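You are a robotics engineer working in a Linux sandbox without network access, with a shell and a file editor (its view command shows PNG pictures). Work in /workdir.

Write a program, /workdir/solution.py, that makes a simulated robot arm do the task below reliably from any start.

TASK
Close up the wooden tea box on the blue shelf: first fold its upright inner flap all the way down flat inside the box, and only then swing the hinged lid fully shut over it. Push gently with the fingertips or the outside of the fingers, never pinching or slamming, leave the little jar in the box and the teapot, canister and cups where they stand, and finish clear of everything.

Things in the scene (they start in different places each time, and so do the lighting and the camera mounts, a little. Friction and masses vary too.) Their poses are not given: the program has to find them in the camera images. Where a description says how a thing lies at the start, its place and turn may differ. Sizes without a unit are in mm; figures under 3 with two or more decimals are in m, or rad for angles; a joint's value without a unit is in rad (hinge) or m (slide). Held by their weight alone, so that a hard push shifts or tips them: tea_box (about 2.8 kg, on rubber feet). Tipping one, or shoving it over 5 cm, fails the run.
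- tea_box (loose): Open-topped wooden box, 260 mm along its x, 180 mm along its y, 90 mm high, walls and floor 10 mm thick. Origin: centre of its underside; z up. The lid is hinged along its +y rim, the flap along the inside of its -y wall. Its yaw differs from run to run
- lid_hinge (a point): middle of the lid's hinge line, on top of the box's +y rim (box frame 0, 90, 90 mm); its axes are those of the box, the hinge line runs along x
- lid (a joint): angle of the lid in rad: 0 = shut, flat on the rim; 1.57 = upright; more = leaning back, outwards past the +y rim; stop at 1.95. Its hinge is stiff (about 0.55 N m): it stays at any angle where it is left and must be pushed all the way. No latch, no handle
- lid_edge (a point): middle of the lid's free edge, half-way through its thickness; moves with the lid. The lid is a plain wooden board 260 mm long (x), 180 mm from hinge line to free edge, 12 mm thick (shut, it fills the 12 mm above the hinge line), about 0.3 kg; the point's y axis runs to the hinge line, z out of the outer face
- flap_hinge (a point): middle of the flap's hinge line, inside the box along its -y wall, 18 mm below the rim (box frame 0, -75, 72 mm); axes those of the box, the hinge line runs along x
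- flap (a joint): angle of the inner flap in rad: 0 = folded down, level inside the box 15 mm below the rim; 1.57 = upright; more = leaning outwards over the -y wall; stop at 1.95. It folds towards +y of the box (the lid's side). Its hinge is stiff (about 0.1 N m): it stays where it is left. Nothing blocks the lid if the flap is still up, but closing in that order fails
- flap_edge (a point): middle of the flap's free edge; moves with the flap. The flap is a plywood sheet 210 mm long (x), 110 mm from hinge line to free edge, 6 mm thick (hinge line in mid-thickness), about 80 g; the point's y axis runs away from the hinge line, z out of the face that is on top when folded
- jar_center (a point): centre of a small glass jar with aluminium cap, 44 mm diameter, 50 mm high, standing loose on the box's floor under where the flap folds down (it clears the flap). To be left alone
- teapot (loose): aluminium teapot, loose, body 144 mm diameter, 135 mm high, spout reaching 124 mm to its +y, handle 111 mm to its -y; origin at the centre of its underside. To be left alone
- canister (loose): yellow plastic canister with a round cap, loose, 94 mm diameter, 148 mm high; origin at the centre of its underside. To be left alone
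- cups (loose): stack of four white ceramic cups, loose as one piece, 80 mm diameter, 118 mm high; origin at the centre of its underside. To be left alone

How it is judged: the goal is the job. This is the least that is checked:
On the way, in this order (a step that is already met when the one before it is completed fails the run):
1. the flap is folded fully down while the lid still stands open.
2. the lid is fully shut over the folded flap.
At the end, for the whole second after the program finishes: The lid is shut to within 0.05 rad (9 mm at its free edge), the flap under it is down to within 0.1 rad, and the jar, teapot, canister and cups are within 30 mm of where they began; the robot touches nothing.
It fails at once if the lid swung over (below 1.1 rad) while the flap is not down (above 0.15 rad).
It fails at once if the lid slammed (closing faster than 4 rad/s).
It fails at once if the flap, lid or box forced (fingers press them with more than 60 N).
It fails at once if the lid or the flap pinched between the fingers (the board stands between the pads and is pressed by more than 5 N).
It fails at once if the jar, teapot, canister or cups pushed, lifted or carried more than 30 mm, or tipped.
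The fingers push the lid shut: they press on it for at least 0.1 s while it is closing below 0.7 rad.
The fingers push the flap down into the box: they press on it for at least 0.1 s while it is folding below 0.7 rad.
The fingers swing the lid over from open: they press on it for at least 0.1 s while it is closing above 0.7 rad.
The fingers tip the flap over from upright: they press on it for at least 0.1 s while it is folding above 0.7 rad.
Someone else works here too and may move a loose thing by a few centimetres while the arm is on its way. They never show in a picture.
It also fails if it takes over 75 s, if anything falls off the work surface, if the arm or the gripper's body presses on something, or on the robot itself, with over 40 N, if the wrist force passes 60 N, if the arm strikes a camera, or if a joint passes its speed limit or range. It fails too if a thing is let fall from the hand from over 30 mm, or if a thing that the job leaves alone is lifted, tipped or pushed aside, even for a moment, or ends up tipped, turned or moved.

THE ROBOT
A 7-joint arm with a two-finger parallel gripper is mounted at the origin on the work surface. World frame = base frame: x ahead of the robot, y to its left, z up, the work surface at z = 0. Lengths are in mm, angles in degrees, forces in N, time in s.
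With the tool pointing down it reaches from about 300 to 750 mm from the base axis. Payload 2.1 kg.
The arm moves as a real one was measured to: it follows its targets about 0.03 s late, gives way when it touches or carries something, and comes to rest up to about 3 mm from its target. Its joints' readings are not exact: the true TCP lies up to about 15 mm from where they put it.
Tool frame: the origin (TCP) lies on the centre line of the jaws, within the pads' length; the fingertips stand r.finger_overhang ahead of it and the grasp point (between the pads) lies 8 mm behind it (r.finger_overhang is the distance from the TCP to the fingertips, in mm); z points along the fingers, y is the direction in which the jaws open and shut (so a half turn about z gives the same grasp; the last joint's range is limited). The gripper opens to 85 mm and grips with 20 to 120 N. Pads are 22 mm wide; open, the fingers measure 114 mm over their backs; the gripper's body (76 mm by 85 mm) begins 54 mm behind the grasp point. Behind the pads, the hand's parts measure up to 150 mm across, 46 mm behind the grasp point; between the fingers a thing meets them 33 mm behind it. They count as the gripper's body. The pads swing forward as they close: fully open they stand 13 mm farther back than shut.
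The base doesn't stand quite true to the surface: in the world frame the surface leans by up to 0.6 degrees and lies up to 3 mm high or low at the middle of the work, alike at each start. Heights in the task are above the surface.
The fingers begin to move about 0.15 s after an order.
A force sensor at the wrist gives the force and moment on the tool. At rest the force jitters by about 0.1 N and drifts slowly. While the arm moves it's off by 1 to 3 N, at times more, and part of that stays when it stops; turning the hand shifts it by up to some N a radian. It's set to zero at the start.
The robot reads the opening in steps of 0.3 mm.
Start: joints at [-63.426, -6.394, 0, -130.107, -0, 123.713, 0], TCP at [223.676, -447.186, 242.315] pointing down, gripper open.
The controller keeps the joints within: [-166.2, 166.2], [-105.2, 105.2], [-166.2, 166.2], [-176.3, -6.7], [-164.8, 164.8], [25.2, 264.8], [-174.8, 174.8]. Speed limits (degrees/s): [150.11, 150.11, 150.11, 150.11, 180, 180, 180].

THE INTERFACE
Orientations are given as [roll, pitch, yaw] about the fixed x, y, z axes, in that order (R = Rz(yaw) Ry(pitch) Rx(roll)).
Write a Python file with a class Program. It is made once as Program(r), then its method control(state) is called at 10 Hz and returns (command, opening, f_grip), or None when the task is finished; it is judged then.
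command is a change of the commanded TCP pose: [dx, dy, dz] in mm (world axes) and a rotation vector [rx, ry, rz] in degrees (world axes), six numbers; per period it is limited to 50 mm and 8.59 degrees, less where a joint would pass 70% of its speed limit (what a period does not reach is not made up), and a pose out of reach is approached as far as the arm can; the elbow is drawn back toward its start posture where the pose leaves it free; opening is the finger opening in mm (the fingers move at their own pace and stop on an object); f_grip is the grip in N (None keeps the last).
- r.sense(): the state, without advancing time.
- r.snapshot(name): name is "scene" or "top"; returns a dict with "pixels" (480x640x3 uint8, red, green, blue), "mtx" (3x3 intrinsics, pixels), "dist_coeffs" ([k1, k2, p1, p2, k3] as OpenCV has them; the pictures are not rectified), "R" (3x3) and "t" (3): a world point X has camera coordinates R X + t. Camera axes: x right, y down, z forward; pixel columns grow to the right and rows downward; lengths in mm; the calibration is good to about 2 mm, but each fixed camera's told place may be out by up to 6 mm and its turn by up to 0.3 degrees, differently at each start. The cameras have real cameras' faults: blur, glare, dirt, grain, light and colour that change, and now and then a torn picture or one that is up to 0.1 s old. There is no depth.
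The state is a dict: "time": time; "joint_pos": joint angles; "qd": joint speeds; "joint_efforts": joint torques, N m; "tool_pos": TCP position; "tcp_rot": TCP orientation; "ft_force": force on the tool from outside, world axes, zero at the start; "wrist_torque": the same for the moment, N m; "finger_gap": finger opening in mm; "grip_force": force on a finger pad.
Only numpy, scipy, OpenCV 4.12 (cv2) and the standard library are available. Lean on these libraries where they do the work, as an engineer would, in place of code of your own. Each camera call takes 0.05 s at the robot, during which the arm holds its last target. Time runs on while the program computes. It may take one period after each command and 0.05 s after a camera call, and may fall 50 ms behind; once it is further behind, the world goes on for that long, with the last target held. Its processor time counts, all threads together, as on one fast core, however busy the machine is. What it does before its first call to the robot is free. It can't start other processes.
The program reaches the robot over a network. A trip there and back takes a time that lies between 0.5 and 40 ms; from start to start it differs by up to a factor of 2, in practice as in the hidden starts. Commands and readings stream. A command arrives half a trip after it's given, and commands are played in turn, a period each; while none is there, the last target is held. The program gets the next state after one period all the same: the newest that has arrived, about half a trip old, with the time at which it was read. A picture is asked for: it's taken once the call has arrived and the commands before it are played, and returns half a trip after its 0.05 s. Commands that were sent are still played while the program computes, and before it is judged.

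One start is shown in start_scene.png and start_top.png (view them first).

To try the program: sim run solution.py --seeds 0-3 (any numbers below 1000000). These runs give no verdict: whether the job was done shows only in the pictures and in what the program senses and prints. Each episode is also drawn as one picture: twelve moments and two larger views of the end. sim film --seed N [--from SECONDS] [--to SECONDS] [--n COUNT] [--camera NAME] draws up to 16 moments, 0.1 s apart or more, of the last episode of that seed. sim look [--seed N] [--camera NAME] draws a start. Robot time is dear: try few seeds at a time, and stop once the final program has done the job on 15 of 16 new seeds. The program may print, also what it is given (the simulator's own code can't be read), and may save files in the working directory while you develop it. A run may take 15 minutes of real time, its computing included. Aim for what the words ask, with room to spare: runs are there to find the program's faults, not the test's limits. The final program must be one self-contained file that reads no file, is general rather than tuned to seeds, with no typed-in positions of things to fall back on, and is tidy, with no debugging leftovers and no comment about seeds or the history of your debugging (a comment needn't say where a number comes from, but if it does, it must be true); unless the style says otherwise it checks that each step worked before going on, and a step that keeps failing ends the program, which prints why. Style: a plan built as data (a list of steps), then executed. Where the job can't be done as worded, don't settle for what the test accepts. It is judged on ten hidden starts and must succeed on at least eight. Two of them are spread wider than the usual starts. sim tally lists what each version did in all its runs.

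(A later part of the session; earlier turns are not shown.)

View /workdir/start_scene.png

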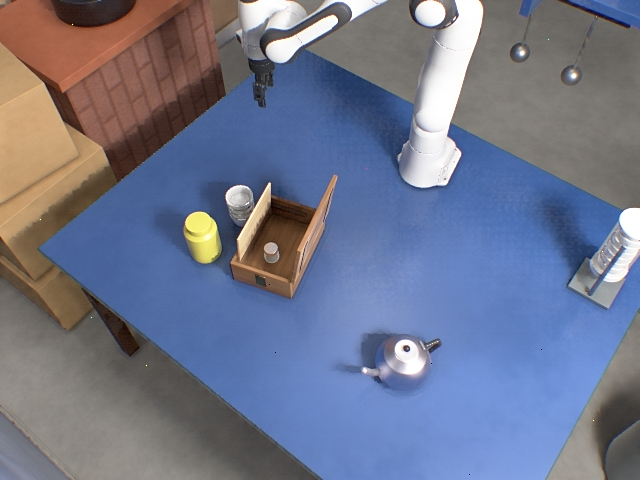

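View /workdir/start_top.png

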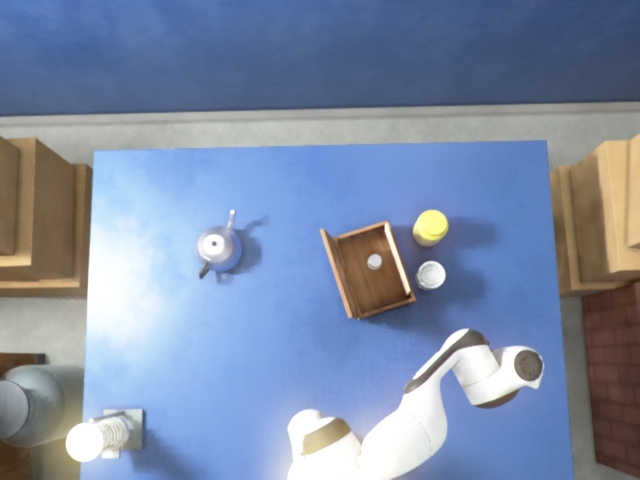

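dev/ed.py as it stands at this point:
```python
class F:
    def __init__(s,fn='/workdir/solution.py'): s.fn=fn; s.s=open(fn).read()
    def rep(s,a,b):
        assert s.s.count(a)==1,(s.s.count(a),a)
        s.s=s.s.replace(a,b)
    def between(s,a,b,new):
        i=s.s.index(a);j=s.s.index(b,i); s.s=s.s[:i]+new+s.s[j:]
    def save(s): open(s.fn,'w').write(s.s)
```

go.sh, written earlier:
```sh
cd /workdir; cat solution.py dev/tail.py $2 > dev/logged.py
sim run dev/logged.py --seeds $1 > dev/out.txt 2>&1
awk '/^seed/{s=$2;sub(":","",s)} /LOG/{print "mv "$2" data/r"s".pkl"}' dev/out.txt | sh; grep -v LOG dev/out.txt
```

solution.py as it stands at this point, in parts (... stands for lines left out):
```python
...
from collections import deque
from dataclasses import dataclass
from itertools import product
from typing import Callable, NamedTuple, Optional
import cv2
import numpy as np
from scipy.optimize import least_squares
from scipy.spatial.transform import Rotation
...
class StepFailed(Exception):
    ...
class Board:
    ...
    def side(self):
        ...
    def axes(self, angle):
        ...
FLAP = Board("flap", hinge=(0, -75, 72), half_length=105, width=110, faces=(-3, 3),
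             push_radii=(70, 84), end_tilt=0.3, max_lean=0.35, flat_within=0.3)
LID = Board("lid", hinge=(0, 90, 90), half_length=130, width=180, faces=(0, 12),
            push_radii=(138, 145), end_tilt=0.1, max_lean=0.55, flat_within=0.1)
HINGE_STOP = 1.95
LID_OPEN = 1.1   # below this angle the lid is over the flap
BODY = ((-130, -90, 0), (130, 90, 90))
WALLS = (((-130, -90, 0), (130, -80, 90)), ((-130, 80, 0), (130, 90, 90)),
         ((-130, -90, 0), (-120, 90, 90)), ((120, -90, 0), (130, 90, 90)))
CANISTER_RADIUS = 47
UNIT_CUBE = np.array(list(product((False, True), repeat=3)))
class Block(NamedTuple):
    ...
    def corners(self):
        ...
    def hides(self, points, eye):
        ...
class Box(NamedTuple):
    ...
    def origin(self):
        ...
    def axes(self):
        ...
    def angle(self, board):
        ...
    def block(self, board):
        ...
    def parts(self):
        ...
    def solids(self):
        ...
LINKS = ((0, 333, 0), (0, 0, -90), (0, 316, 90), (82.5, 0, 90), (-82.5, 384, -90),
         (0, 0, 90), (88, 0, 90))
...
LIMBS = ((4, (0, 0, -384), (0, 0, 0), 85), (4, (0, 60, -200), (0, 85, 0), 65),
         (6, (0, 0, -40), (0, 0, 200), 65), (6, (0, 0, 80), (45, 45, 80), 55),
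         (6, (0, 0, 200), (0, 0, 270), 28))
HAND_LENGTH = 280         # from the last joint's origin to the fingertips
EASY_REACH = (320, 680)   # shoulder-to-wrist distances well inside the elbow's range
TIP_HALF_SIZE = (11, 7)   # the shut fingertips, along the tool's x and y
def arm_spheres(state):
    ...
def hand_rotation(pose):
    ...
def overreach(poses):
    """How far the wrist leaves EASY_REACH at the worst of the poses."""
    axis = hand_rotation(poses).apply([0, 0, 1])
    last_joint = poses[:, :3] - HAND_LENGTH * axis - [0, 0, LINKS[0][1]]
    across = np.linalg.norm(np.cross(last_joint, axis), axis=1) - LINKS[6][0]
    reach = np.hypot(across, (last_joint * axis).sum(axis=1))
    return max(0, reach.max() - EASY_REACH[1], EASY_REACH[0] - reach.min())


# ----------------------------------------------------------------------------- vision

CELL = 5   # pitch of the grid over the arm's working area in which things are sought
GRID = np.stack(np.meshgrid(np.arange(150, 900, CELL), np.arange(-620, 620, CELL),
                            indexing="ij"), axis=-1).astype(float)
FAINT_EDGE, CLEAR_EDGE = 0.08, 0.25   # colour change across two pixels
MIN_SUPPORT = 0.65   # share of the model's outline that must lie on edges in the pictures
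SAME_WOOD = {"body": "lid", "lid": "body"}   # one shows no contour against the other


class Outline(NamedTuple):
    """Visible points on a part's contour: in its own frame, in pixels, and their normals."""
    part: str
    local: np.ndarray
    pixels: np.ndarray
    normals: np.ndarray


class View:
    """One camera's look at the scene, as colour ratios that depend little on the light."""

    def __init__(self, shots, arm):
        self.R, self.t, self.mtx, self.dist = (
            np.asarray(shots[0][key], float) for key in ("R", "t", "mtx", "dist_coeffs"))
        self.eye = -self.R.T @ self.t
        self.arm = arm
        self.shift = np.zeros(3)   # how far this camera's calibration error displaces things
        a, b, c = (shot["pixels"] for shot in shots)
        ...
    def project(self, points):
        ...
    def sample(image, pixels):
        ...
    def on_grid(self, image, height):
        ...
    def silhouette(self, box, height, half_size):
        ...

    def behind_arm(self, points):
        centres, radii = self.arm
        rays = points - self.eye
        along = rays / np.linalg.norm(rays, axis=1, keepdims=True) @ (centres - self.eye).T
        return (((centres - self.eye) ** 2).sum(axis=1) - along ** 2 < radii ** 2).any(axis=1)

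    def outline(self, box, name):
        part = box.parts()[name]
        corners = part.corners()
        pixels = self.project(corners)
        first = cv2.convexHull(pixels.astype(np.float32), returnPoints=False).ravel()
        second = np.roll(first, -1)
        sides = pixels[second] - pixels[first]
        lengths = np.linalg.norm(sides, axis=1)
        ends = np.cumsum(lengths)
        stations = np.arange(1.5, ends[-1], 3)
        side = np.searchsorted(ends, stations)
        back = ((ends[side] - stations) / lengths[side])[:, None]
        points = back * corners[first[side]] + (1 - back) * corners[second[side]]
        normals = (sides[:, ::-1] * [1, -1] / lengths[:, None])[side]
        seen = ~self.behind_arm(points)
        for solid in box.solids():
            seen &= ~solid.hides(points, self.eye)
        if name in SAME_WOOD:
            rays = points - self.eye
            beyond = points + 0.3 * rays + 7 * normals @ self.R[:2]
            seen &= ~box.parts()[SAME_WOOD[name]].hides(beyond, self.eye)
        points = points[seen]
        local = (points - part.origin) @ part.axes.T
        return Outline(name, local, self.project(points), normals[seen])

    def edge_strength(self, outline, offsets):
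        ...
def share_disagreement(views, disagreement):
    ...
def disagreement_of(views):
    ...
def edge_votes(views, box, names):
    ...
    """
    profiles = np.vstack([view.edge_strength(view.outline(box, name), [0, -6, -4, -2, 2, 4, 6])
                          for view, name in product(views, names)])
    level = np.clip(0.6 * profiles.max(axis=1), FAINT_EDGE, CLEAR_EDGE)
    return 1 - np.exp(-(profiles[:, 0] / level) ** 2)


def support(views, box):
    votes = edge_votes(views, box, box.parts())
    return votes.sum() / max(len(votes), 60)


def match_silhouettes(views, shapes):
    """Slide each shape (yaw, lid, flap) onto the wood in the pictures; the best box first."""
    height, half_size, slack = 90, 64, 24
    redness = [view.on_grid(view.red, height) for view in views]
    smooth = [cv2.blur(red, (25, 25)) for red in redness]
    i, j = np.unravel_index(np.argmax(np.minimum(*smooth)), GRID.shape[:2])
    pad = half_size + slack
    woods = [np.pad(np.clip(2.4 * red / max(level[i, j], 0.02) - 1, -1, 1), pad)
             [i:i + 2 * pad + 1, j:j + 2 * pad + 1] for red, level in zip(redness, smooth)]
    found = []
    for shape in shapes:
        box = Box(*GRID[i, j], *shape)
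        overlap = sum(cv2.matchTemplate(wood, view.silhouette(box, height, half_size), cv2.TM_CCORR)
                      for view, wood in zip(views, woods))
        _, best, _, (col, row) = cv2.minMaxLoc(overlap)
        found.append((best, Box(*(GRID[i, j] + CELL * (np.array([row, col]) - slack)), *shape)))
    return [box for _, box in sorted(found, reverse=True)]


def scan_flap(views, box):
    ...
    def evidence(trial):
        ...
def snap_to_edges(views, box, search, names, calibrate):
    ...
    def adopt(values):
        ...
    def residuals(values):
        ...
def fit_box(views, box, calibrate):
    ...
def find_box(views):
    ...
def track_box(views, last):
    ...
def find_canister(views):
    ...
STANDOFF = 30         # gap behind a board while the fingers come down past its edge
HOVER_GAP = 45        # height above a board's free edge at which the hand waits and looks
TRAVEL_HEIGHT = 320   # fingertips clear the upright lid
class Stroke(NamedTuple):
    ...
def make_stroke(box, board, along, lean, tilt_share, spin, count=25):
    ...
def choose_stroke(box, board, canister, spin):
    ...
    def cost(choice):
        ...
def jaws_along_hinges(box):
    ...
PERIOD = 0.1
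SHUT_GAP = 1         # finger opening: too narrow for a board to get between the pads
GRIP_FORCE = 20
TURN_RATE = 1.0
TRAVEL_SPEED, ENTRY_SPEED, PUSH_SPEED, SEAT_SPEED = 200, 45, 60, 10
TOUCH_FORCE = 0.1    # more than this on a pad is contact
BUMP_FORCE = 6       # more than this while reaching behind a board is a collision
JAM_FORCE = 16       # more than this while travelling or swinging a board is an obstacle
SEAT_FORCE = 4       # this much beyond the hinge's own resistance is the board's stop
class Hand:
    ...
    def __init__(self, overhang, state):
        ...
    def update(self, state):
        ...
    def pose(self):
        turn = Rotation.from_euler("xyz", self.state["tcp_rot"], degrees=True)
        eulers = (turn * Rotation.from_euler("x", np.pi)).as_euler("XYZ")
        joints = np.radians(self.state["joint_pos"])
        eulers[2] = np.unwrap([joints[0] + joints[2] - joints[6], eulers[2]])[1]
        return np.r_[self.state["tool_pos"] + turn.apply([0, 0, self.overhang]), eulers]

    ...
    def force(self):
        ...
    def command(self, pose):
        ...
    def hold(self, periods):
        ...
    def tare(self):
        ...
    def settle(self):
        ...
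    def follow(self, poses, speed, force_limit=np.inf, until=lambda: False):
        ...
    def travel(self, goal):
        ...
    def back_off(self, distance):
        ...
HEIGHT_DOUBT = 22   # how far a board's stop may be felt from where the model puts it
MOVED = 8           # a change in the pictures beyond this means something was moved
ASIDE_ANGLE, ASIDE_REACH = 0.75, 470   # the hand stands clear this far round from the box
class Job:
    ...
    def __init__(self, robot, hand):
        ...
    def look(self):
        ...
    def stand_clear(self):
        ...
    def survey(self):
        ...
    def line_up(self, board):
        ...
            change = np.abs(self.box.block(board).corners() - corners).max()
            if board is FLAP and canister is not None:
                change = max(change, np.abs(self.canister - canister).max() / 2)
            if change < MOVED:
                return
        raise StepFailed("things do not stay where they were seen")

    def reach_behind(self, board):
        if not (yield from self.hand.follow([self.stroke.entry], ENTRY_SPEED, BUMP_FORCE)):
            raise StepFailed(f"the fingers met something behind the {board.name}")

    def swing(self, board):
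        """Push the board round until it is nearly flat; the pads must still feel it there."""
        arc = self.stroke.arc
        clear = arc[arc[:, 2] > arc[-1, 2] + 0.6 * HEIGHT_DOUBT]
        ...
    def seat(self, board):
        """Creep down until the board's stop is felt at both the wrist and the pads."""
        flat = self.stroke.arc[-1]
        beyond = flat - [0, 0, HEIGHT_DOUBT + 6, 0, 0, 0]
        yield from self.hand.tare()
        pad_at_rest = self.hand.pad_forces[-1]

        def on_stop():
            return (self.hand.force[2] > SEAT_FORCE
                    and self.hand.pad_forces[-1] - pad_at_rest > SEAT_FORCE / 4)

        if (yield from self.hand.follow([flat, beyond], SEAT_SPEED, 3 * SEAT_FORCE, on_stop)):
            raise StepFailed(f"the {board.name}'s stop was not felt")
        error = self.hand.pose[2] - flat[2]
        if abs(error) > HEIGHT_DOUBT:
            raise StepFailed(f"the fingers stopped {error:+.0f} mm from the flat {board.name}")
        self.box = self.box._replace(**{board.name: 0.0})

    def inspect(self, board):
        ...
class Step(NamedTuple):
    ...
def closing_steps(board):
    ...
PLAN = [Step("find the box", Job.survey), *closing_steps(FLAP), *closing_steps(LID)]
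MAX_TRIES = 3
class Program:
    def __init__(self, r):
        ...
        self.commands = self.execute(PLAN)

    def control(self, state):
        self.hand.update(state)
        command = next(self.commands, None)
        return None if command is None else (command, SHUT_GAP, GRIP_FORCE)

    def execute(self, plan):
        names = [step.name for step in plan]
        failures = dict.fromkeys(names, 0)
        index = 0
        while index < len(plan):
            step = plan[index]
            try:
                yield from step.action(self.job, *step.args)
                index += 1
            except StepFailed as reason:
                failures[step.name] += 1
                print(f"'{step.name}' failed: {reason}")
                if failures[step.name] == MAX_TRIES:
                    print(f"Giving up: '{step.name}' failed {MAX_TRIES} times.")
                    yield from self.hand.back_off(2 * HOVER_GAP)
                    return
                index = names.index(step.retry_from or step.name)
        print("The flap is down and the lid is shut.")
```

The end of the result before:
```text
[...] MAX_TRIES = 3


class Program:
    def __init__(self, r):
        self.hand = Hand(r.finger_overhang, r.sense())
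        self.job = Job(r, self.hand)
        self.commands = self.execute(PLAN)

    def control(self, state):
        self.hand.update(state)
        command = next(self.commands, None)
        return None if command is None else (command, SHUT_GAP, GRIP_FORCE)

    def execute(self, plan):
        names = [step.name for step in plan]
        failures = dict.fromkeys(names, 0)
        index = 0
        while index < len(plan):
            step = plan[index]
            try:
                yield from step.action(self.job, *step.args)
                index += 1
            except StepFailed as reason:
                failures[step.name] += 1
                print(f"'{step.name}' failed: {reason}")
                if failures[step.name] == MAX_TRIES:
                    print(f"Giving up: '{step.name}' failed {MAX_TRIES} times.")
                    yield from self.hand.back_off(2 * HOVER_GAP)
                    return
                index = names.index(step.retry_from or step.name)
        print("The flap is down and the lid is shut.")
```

```bash
cd /workdir; python3 - <<'E'
import sys;sys.path.insert(0,'dev')
from ed import F
f=F()
f.rep('''        if (yield from self.hand.follow([flat, beyond], SEAT_SPEED, 3 * SEAT_FORCE, on_stop)):
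''','''        yield from self.hand.follow([flat, beyond], SEAT_SPEED, 3 * SEAT_FORCE, on_stop)
        if not on_stop():
''')
f.rep('''as colour ratios that depend little on the light."""''','''as colour ratios that depend little on the light.

    The median of three shots removes torn pictures and some of the grain.
    """''')
f.rep('''    def outline(self, box, name):
''','''    def outline(self, box, name):
        """The part's contour, a point every three pixels, where it can be seen."""
''')
f.rep('''            rays = points - self.eye
            beyond = points + 0.3 * rays + 7 * normals @ self.R[:2]
''','''            # Follow the line of sight just outside the contour on past the box.
            beyond = points + 0.3 * (points - self.eye) + 7 * normals @ self.R[:2]
''')
f.rep('''def support(views, box):
''','''def support(views, box):
    """The share of the box's outline that lies on edges; low too if little of it is in view."""
''')
f.rep("    height, half_size, slack = 90, 64, 24\n","    height = BODY[1][2]\n    half_size, slack = 64, 24   # in cells: the template, and its slide about the reddest spot\n")
f.rep('''        joints = np.radians(self.state["joint_pos"])
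''','''        joints = np.radians(self.state["joint_pos"])   # these tell which full turn the yaw is in
''')
f.rep('''    def reach_behind(self, board):
''','''    def reach_behind(self, board):
        """Lower the fingers behind the board's outer face; they must meet nothing."""
''')
f.rep('''    def execute(self, plan):
''','''    def execute(self, plan):
        """Yield the commands of each step in turn, going back when one fails."""
''')
f.save()
E
cat > dev/inject2.py <<'E'
_m3=make_stroke
def make_stroke(box,board,along,lean,ts,spin,count=25): return _m3(box,board,along,-board.max_lean,0,spin,count)
E
sh dev/go.sh 35 dev/inject2.py; sim run solution.py --seeds 1000-1003
```

```text
seed 35: ran (40.58 s, 2.58 s of it while the program computed)
  peaks (forces smoothed over 0.04 s; joint_speed as a share of its limit): {'wrist_N': 5.4, 'joint_speed': 0.22}
  printed:
      look t=0.0 [647.14  82.4    0.45   1.83   1.72] [1.19 9.01] [ 645. -350.] [0.93, 0.52, 0.93, 0.52, 0.93, 0.51, 0.93]
    0.0-1.4 find the box: maxF 0.1
      stroke flap along 0 lean -0.35 over 0 tilt 0
      look t=6.0 [646.93  82.88   0.44   1.83   1.72] [1.19 9.01] [ 645. -350.] [0.94, 0.94, 0.94, 0.94]
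    1.4-6.9 line up behind the flap: maxF 1.8
    6.9-8.8 reach down behind the flap: maxF 1.3
    8.8-11.6 swing the flap over: maxF 2.1 pad [0.47 0.45 0.45 0.44 0.43 0.43 0.42 0.46]
    11.6-13.9 press the flap home: maxF 5.3 low +1.9
      look t=18.9 [647.15  82.03   0.45   1.83  -0.01] [1.19 9.01] [ 645. -350.] [0.92, 0.92, 0.92, 0.92]
    13.9-19.8 stand clear and inspect the flap: maxF 4.3
      stroke lid along 0 lean -0.55 over 0 tilt 0
      look t=23.3 [647.01  81.98   0.45   1.83  -0.01] [1.19 9.01] [ 645. -350.] [0.92, 0.92, 0.92, 0.92]
    19.8-24.2 line up behind the lid: maxF 2.2
    24.2-26.6 reach down behind the lid: maxF 1.2
    26.6-31.6 swing the lid over: maxF 5.3 pad [0.98 0.96 0.95 0.94 0.93 0.91 0.89 0.87]
    31.6-33.8 press the lid home: maxF 5.4 low +4.3
      look t=38.6 [647.41  82.96   0.44   0.01  -0.01] [1.19 9.01] [ 645. -350.] [0.84, 0.84, 0.84, 0.84]
    33.8-39.3 stand clear and inspect the lid: maxF 3.5
    The flap is down and the lid is shut.
    q [ -63.  -30.   -7. -145.   -2.  110.   -0.] [  16.   27.   24. -106.   39.  180.   85.]
seed 35 drawn, picture: /workdir/pics/film_27_35.png
1 run
seed 1000: ran (38.5 s, 2.39 s of it while the program computed)
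  peaks (forces smoothed over 0.04 s; joint_speed as a share of its limit): {'wrist_N': 6.44, 'joint_speed': 0.28}
  printed:
    The flap is down and the lid is shut.
seed 1001: ran (35.69 s, 2.49 s of it while the program computed)
  peaks (forces smoothed over 0.04 s; joint_speed as a share of its limit): {'wrist_N': 5.64, 'joint_speed': 0.19}
  printed:
    The flap is down and the lid is shut.
seed 1002: ran (36.03 s, 2.52 s of it while the program computed)
  peaks (forces smoothed over 0.04 s; joint_speed as a share of its limit): {'wrist_N': 6.81, 'joint_speed': 0.23}
  printed:
    The flap is down and the lid is shut.
seed 1003: ran (37.63 s, 2.59 s of it while the program computed)
  peaks (forces smoothed over 0.04 s; joint_speed as a share of its limit): {'wrist_N': 6.12, 'joint_speed': 0.19}
  printed:
    The flap is down and the lid is shut.
seed 1000 drawn, picture: /workdir/pics/film_31_1000.png
seed 1001 drawn, picture: /workdir/pics/film_31_1001.png
seed 1002 drawn, picture: /workdir/pics/film_31_1002.png
seed 1003 drawn, picture: /workdir/pics/film_31_1003.png
4 run
```

```bash
cd /workdir; sim run solution.py --seeds 1004-1009 | grep -v drawn
```

```text
seed 1004: ran (40.2 s, 2.99 s of it while the program computed)
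  peaks (forces smoothed over 0.04 s; joint_speed as a share of its limit): {'wrist_N': 6.5, 'joint_speed': 0.21}
  printed:
    The flap is down and the lid is shut.
seed 1005: ran (38.23 s, 2.55 s of it while the program computed)
  peaks (forces smoothed over 0.04 s; joint_speed as a share of its limit): {'wrist_N': 5.32, 'joint_speed': 0.19}
  printed:
    The flap is down and the lid is shut.
seed 1006: ran (37.27 s, 2.48 s of it while the program computed)
  peaks (forces smoothed over 0.04 s; joint_speed as a share of its limit): {'wrist_N': 5.64, 'joint_speed': 0.27}
  printed:
    The flap is down and the lid is shut.
seed 1007: ran (37.43 s, 2.45 s of it while the program computed)
  peaks (forces smoothed over 0.04 s; joint_speed as a share of its limit): {'wrist_N': 6.9, 'joint_speed': 0.25}
  printed:
    The flap is down and the lid is shut.
seed 1008: ran (37.09 s, 2.53 s of it while the program computed)
  peaks (forces smoothed over 0.04 s; joint_speed as a share of its limit): {'wrist_N': 5.79, 'joint_speed': 0.18}
  printed:
    The flap is down and the lid is shut.
seed 1009: ran (36.78 s, 2.38 s of it while the program computed)
  peaks (forces smoothed over 0.04 s; joint_speed as a share of its limit): {'wrist_N': 5.44, 'joint_speed': 0.25}
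  printed:
    The flap is down and the lid is shut.
6 run
```

```bash
cd /workdir; sim run solution.py --seeds 1010-1015 | grep -v drawn; sim tally
python3 - <<'E'
import cv2,glob,numpy as np
for k in range(2):
    rows=[]
    for s in range(1000+8*k,1008+8*k):
        im=cv2.imread(glob.glob(f'pics/film_*_{s}.png')[0])
        t=[cv2.resize(im[(i//4)*225+30:(i//4)*225+215,(i%4)*300+50:(i%4)*300+250],None,fx=1.3,fy=1.3,interpolation=cv2.INTER_CUBIC) for i in (0,2,3,5,8,9,11)]
        rows.append(cv2.putText(np.hstack(t),str(s),(5,230),0,.7,(0,0,255),2))
    cv2.imwrite(f'dev/final{k}.png',np.vstack(rows))
E
```

View /workdir/dev/final0.png

View /workdir/dev/final1.png

```text
seed 1010: ran (37.42 s, 2.48 s of it while the program computed)
  peaks (forces smoothed over 0.04 s; joint_speed as a share of its limit): {'wrist_N': 5.71, 'joint_speed': 0.18}
  printed:
    The flap is down and the lid is shut.
seed 1011: ran (38.79 s, 2.48 s of it while the program computed)
  peaks (forces smoothed over 0.04 s; joint_speed as a share of its limit): {'wrist_N': 5.74, 'joint_speed': 0.28}
  printed:
    The flap is down and the lid is shut.
seed 1012: ran (41.1 s, 3.01 s of it while the program computed)
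  peaks (forces smoothed over 0.04 s; joint_speed as a share of its limit): {'wrist_N': 5.36, 'joint_speed': 0.32}
  printed:
    The flap is down and the lid is shut.
seed 1013: ran (39.32 s, 2.42 s of it while the program computed)
  peaks (forces smoothed over 0.04 s; joint_speed as a share of its limit): {'wrist_N': 6.77, 'joint_speed': 0.31}
  printed:
    The flap is down and the lid is shut.
seed 1014: ran (37.74 s, 2.52 s of it while the program computed)
  peaks (forces smoothed over 0.04 s; joint_speed as a share of its limit): {'wrist_N': 5.03, 'joint_speed': 0.18}
  printed:
    The flap is down and the lid is shut.
seed 1015: ran (38.25 s, 2.56 s of it while the program computed)
  peaks (forces smoothed over 0.04 s; joint_speed as a share of its limit): {'wrist_N': 7.39, 'joint_speed': 0.35}
  printed:
    The flap is down and the lid is shut.
6 run
version 1, dev/cap.py: 2 runs, on seeds 0-1; peak wrist force 0 N, highest fall 0 mm, largest shift of a thing to be left alone 0 mm
version 2, dev/cap.py: 12 runs, on seeds 11,13-14,18-19,24-25,28,31,35,37,39; peak wrist force 0 N, highest fall 0 mm, largest shift of a thing to be left alone 0 mm
version 3, dev/logged.py: 1 runs, on seeds 0; peak wrist force 10 N, highest fall 0 mm, largest shift of a thing to be left alone 0 mm
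version 4, dev/logged.py: 4 runs, on seeds 24-25,28,31; peak wrist force 7 N, highest fall 0 mm, largest shift of a thing to be left alone 0 mm
version 5, dev/logged.py: 6 runs, on seeds 11-14,35,39; peak wrist force 8 N, highest fall 0 mm, largest shift of a thing to be left alone 0 mm
version 6, dev/logged.py: 1 runs, on seeds 11; peak wrist force 16 N, highest fall 0 mm, largest shift of a thing to be left alone 0 mm
version 7, dev/logged.py: 1 runs, on seeds 35; peak wrist force 5 N, highest fall 0 mm, largest shift of a thing to be left alone 0 mm
version 8, solution.py as it stands: 16 runs, on seeds 1000-1015; peak wrist force 7 N, highest fall 0 mm, largest shift of a thing to be left alone 0 mm
```

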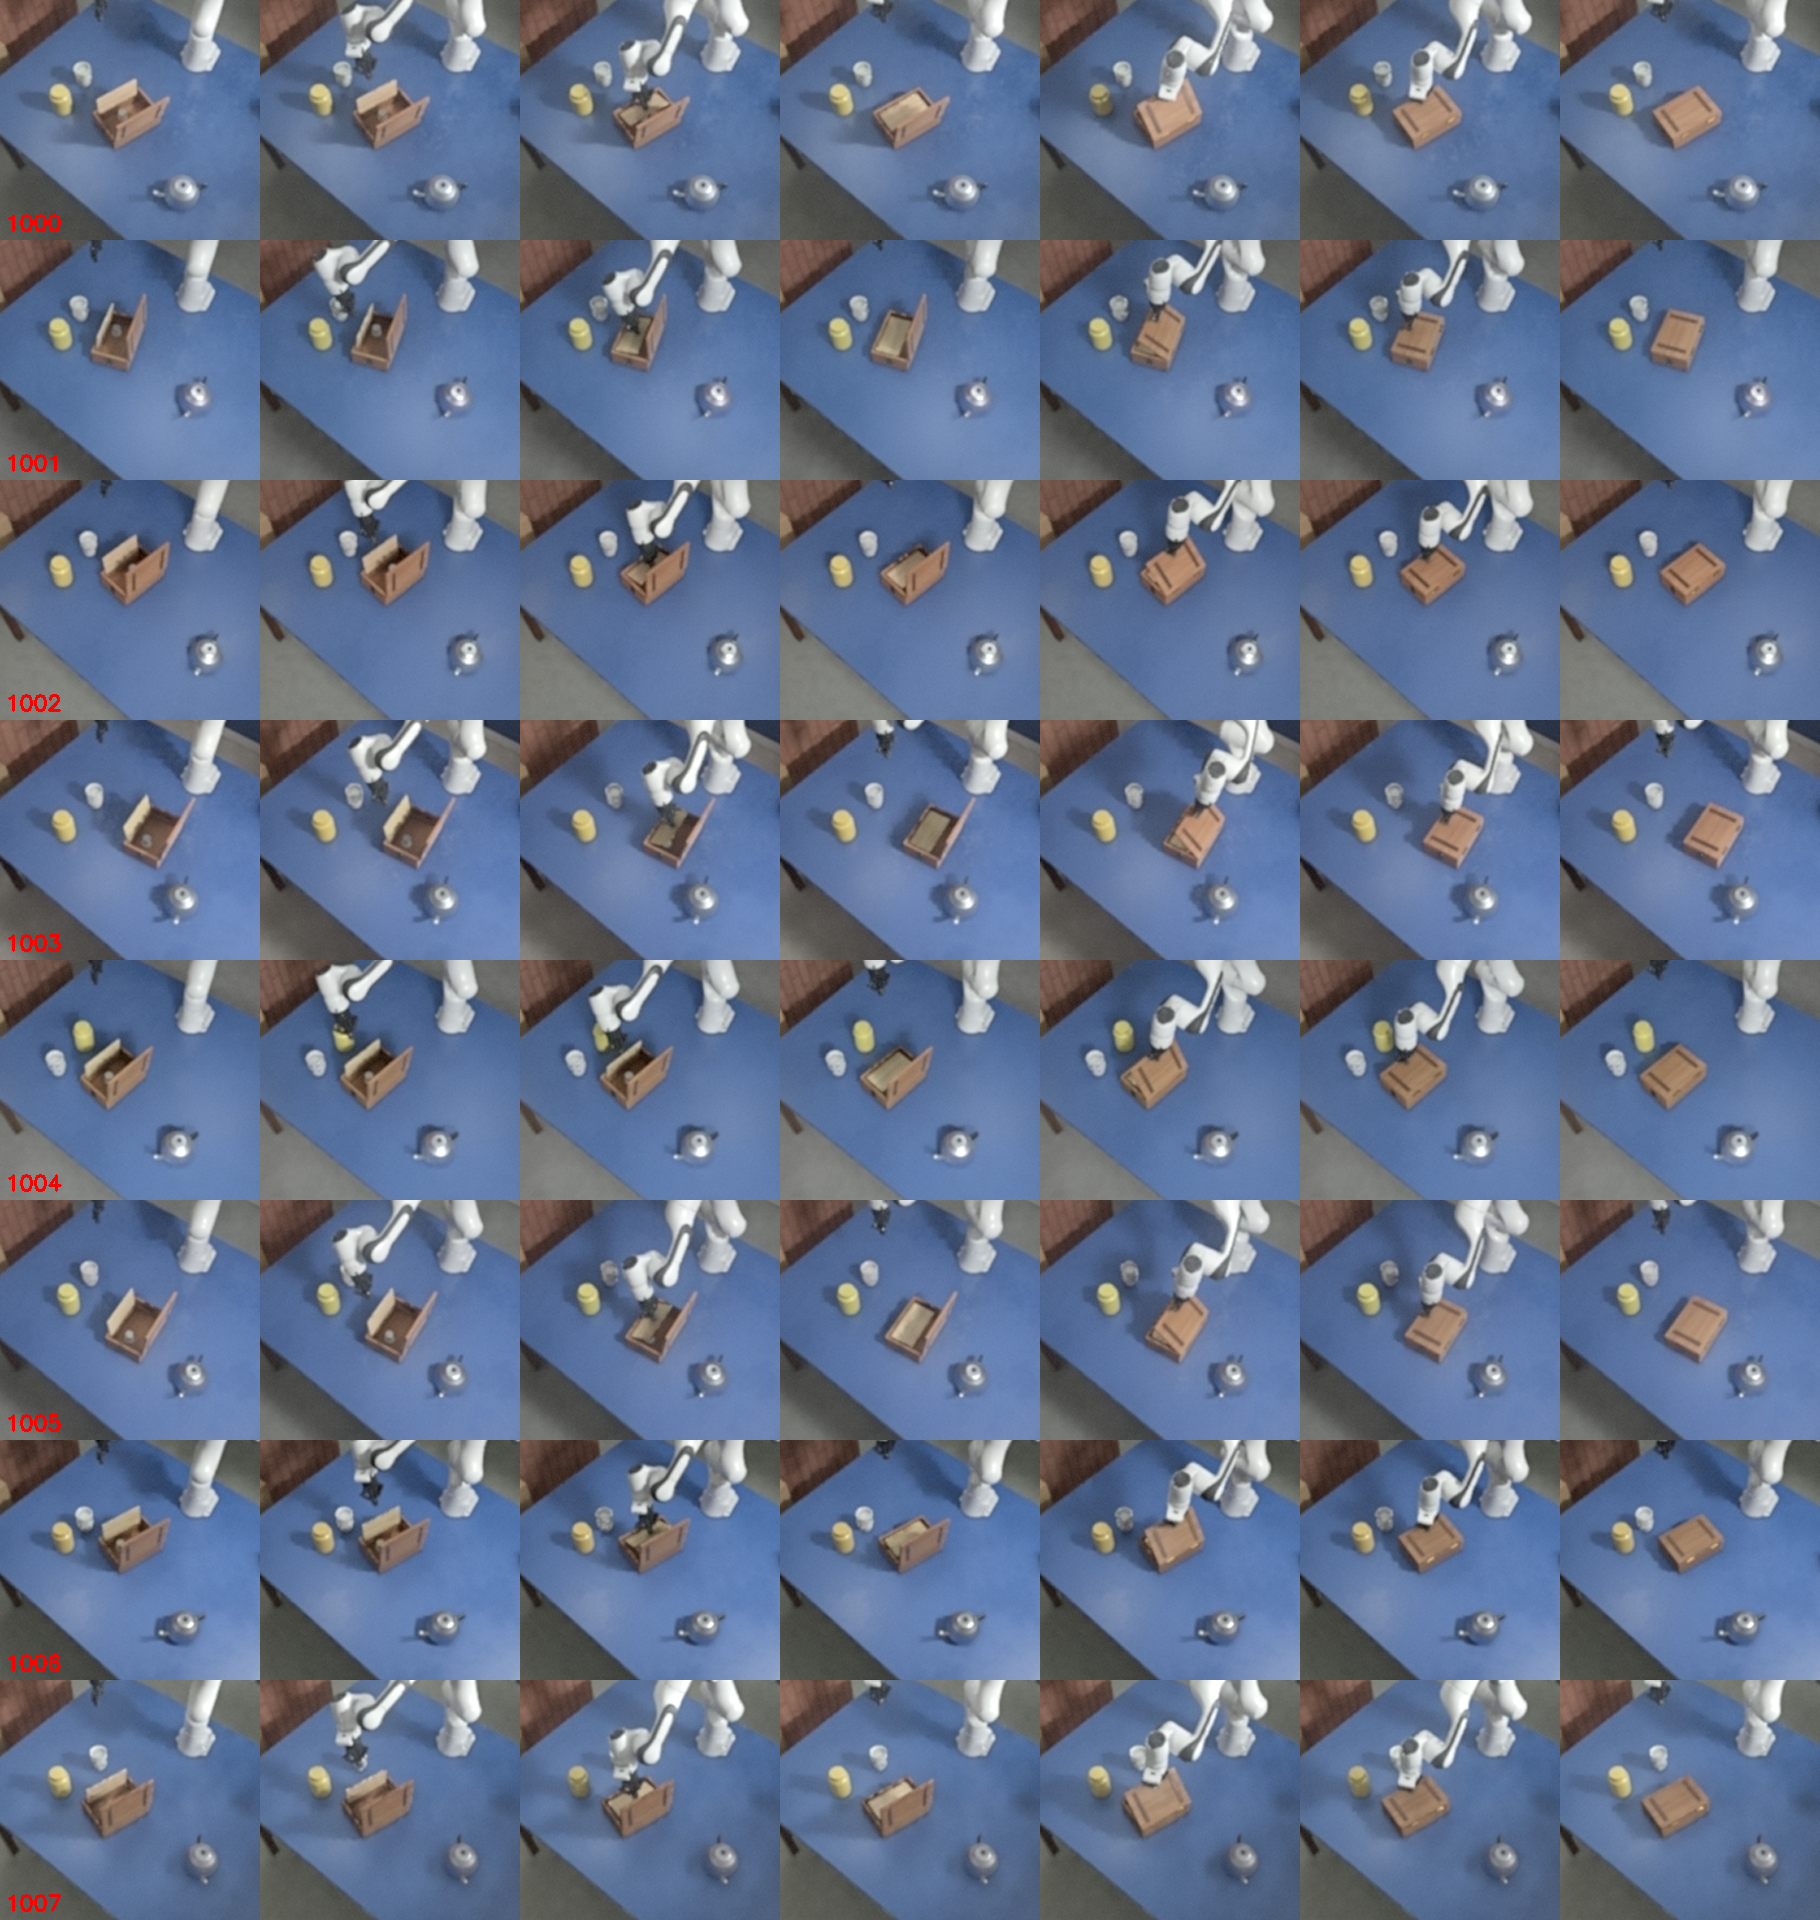

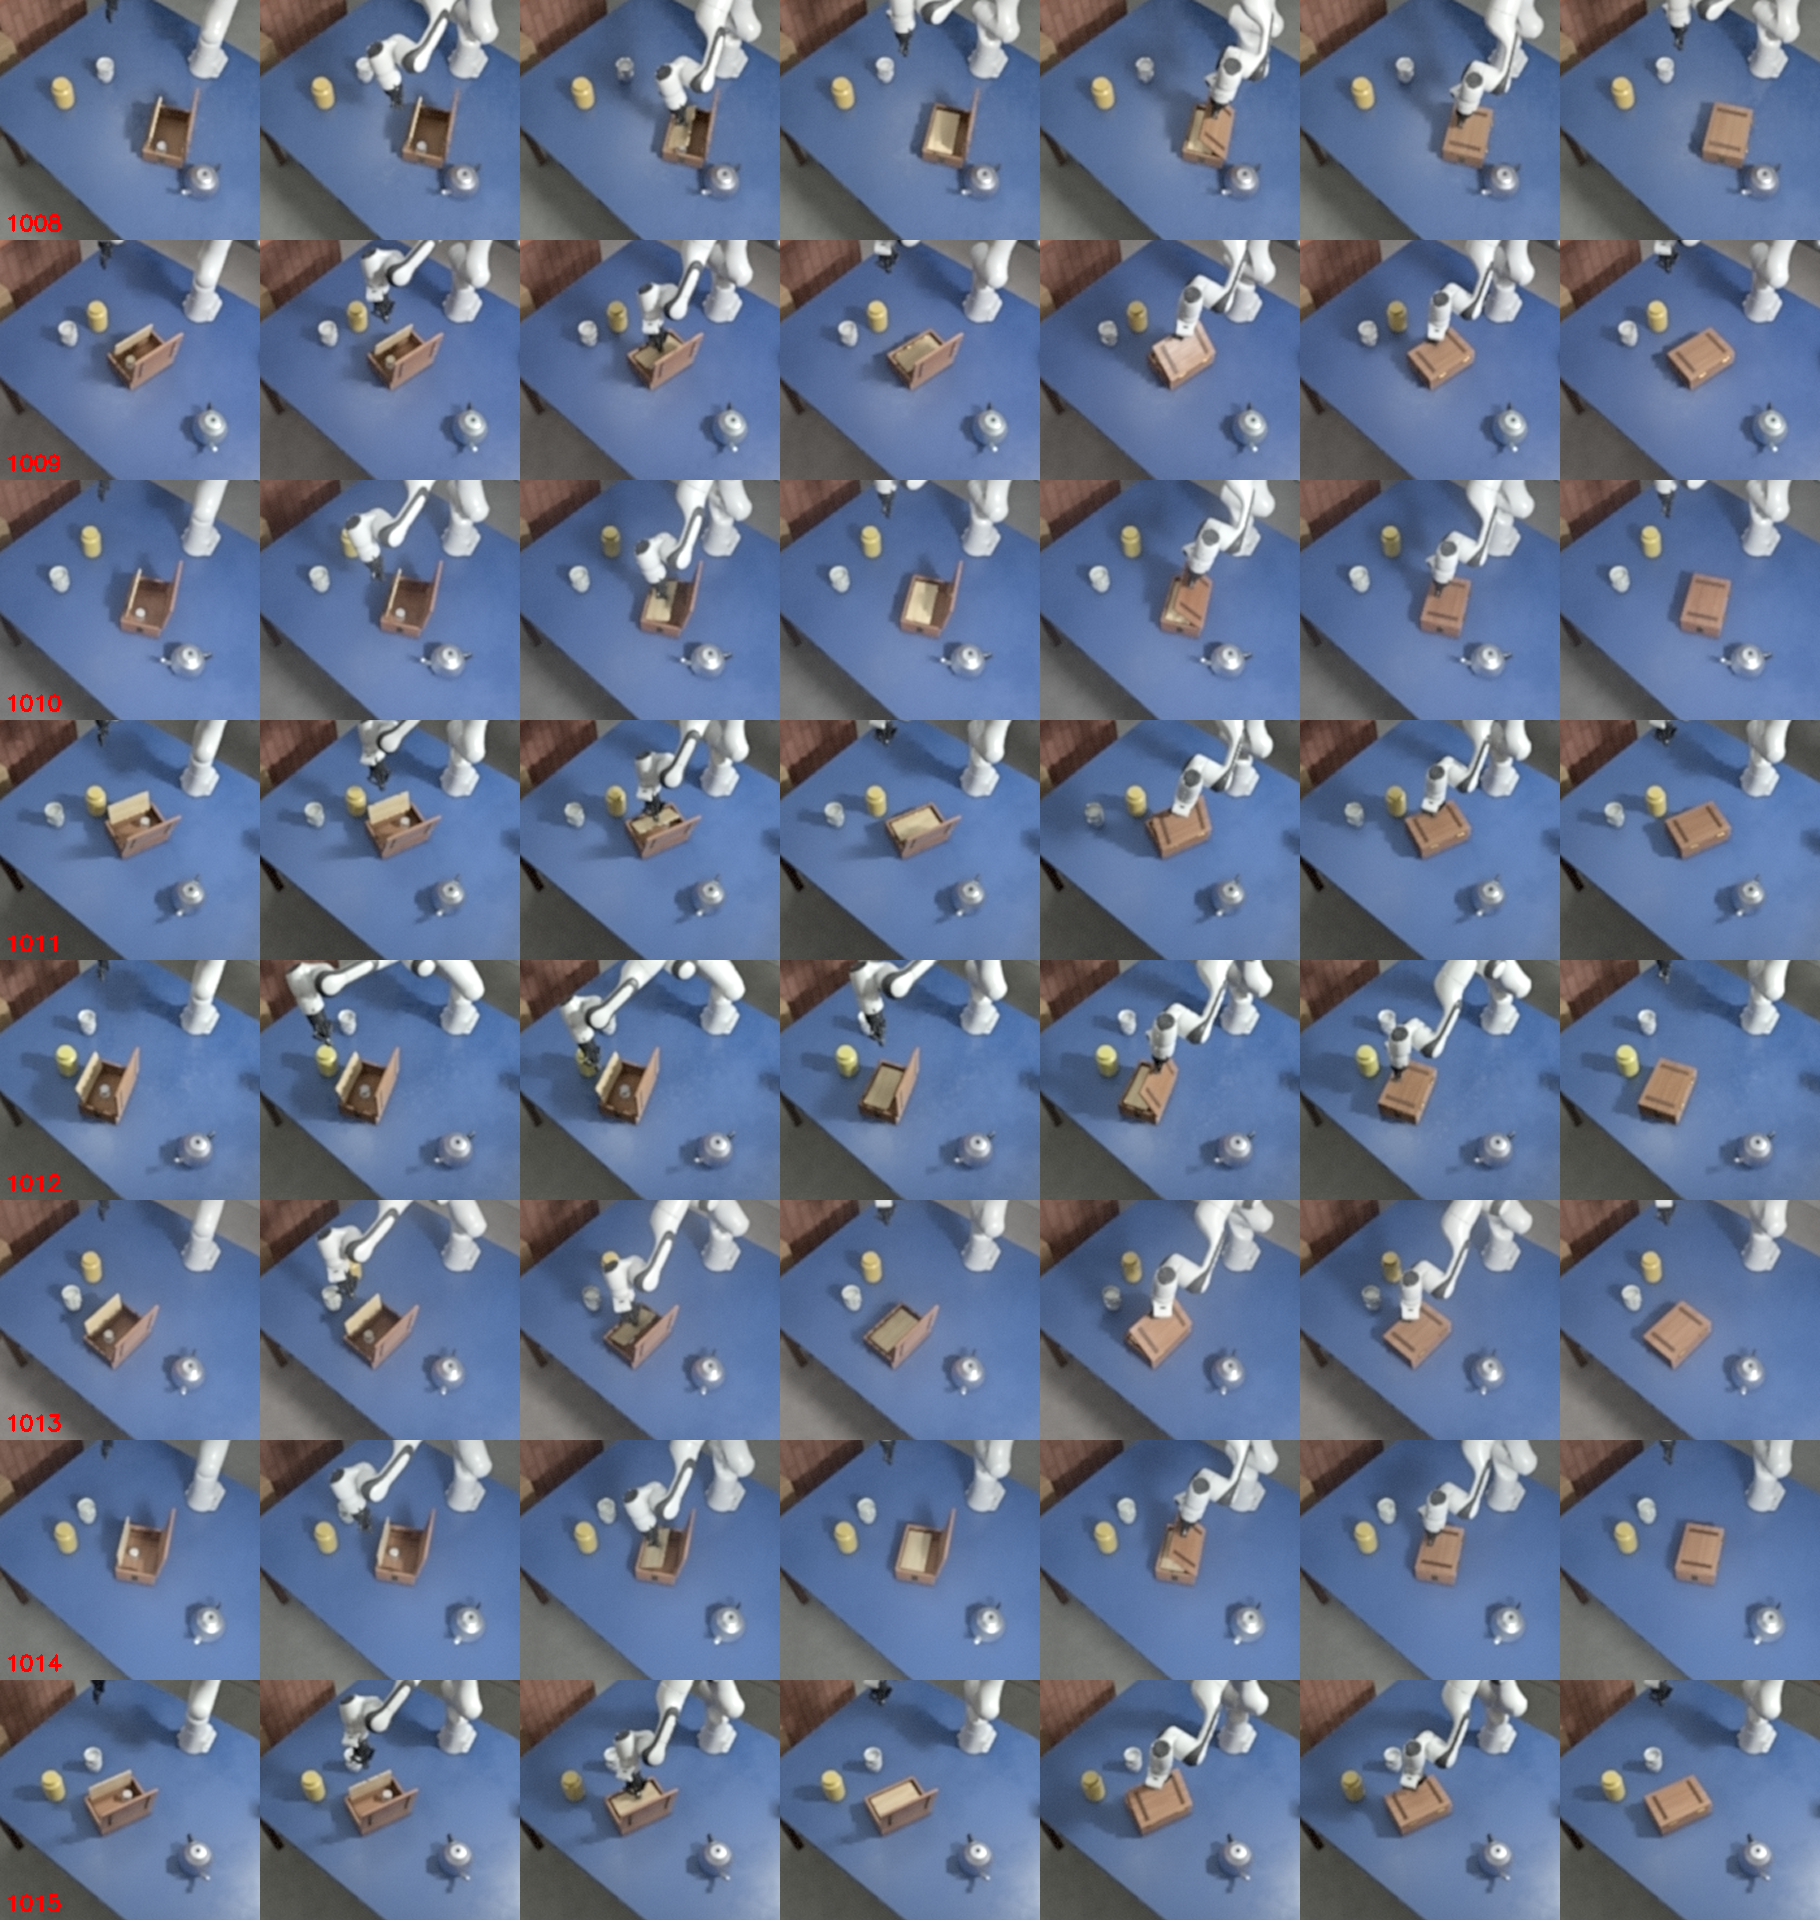

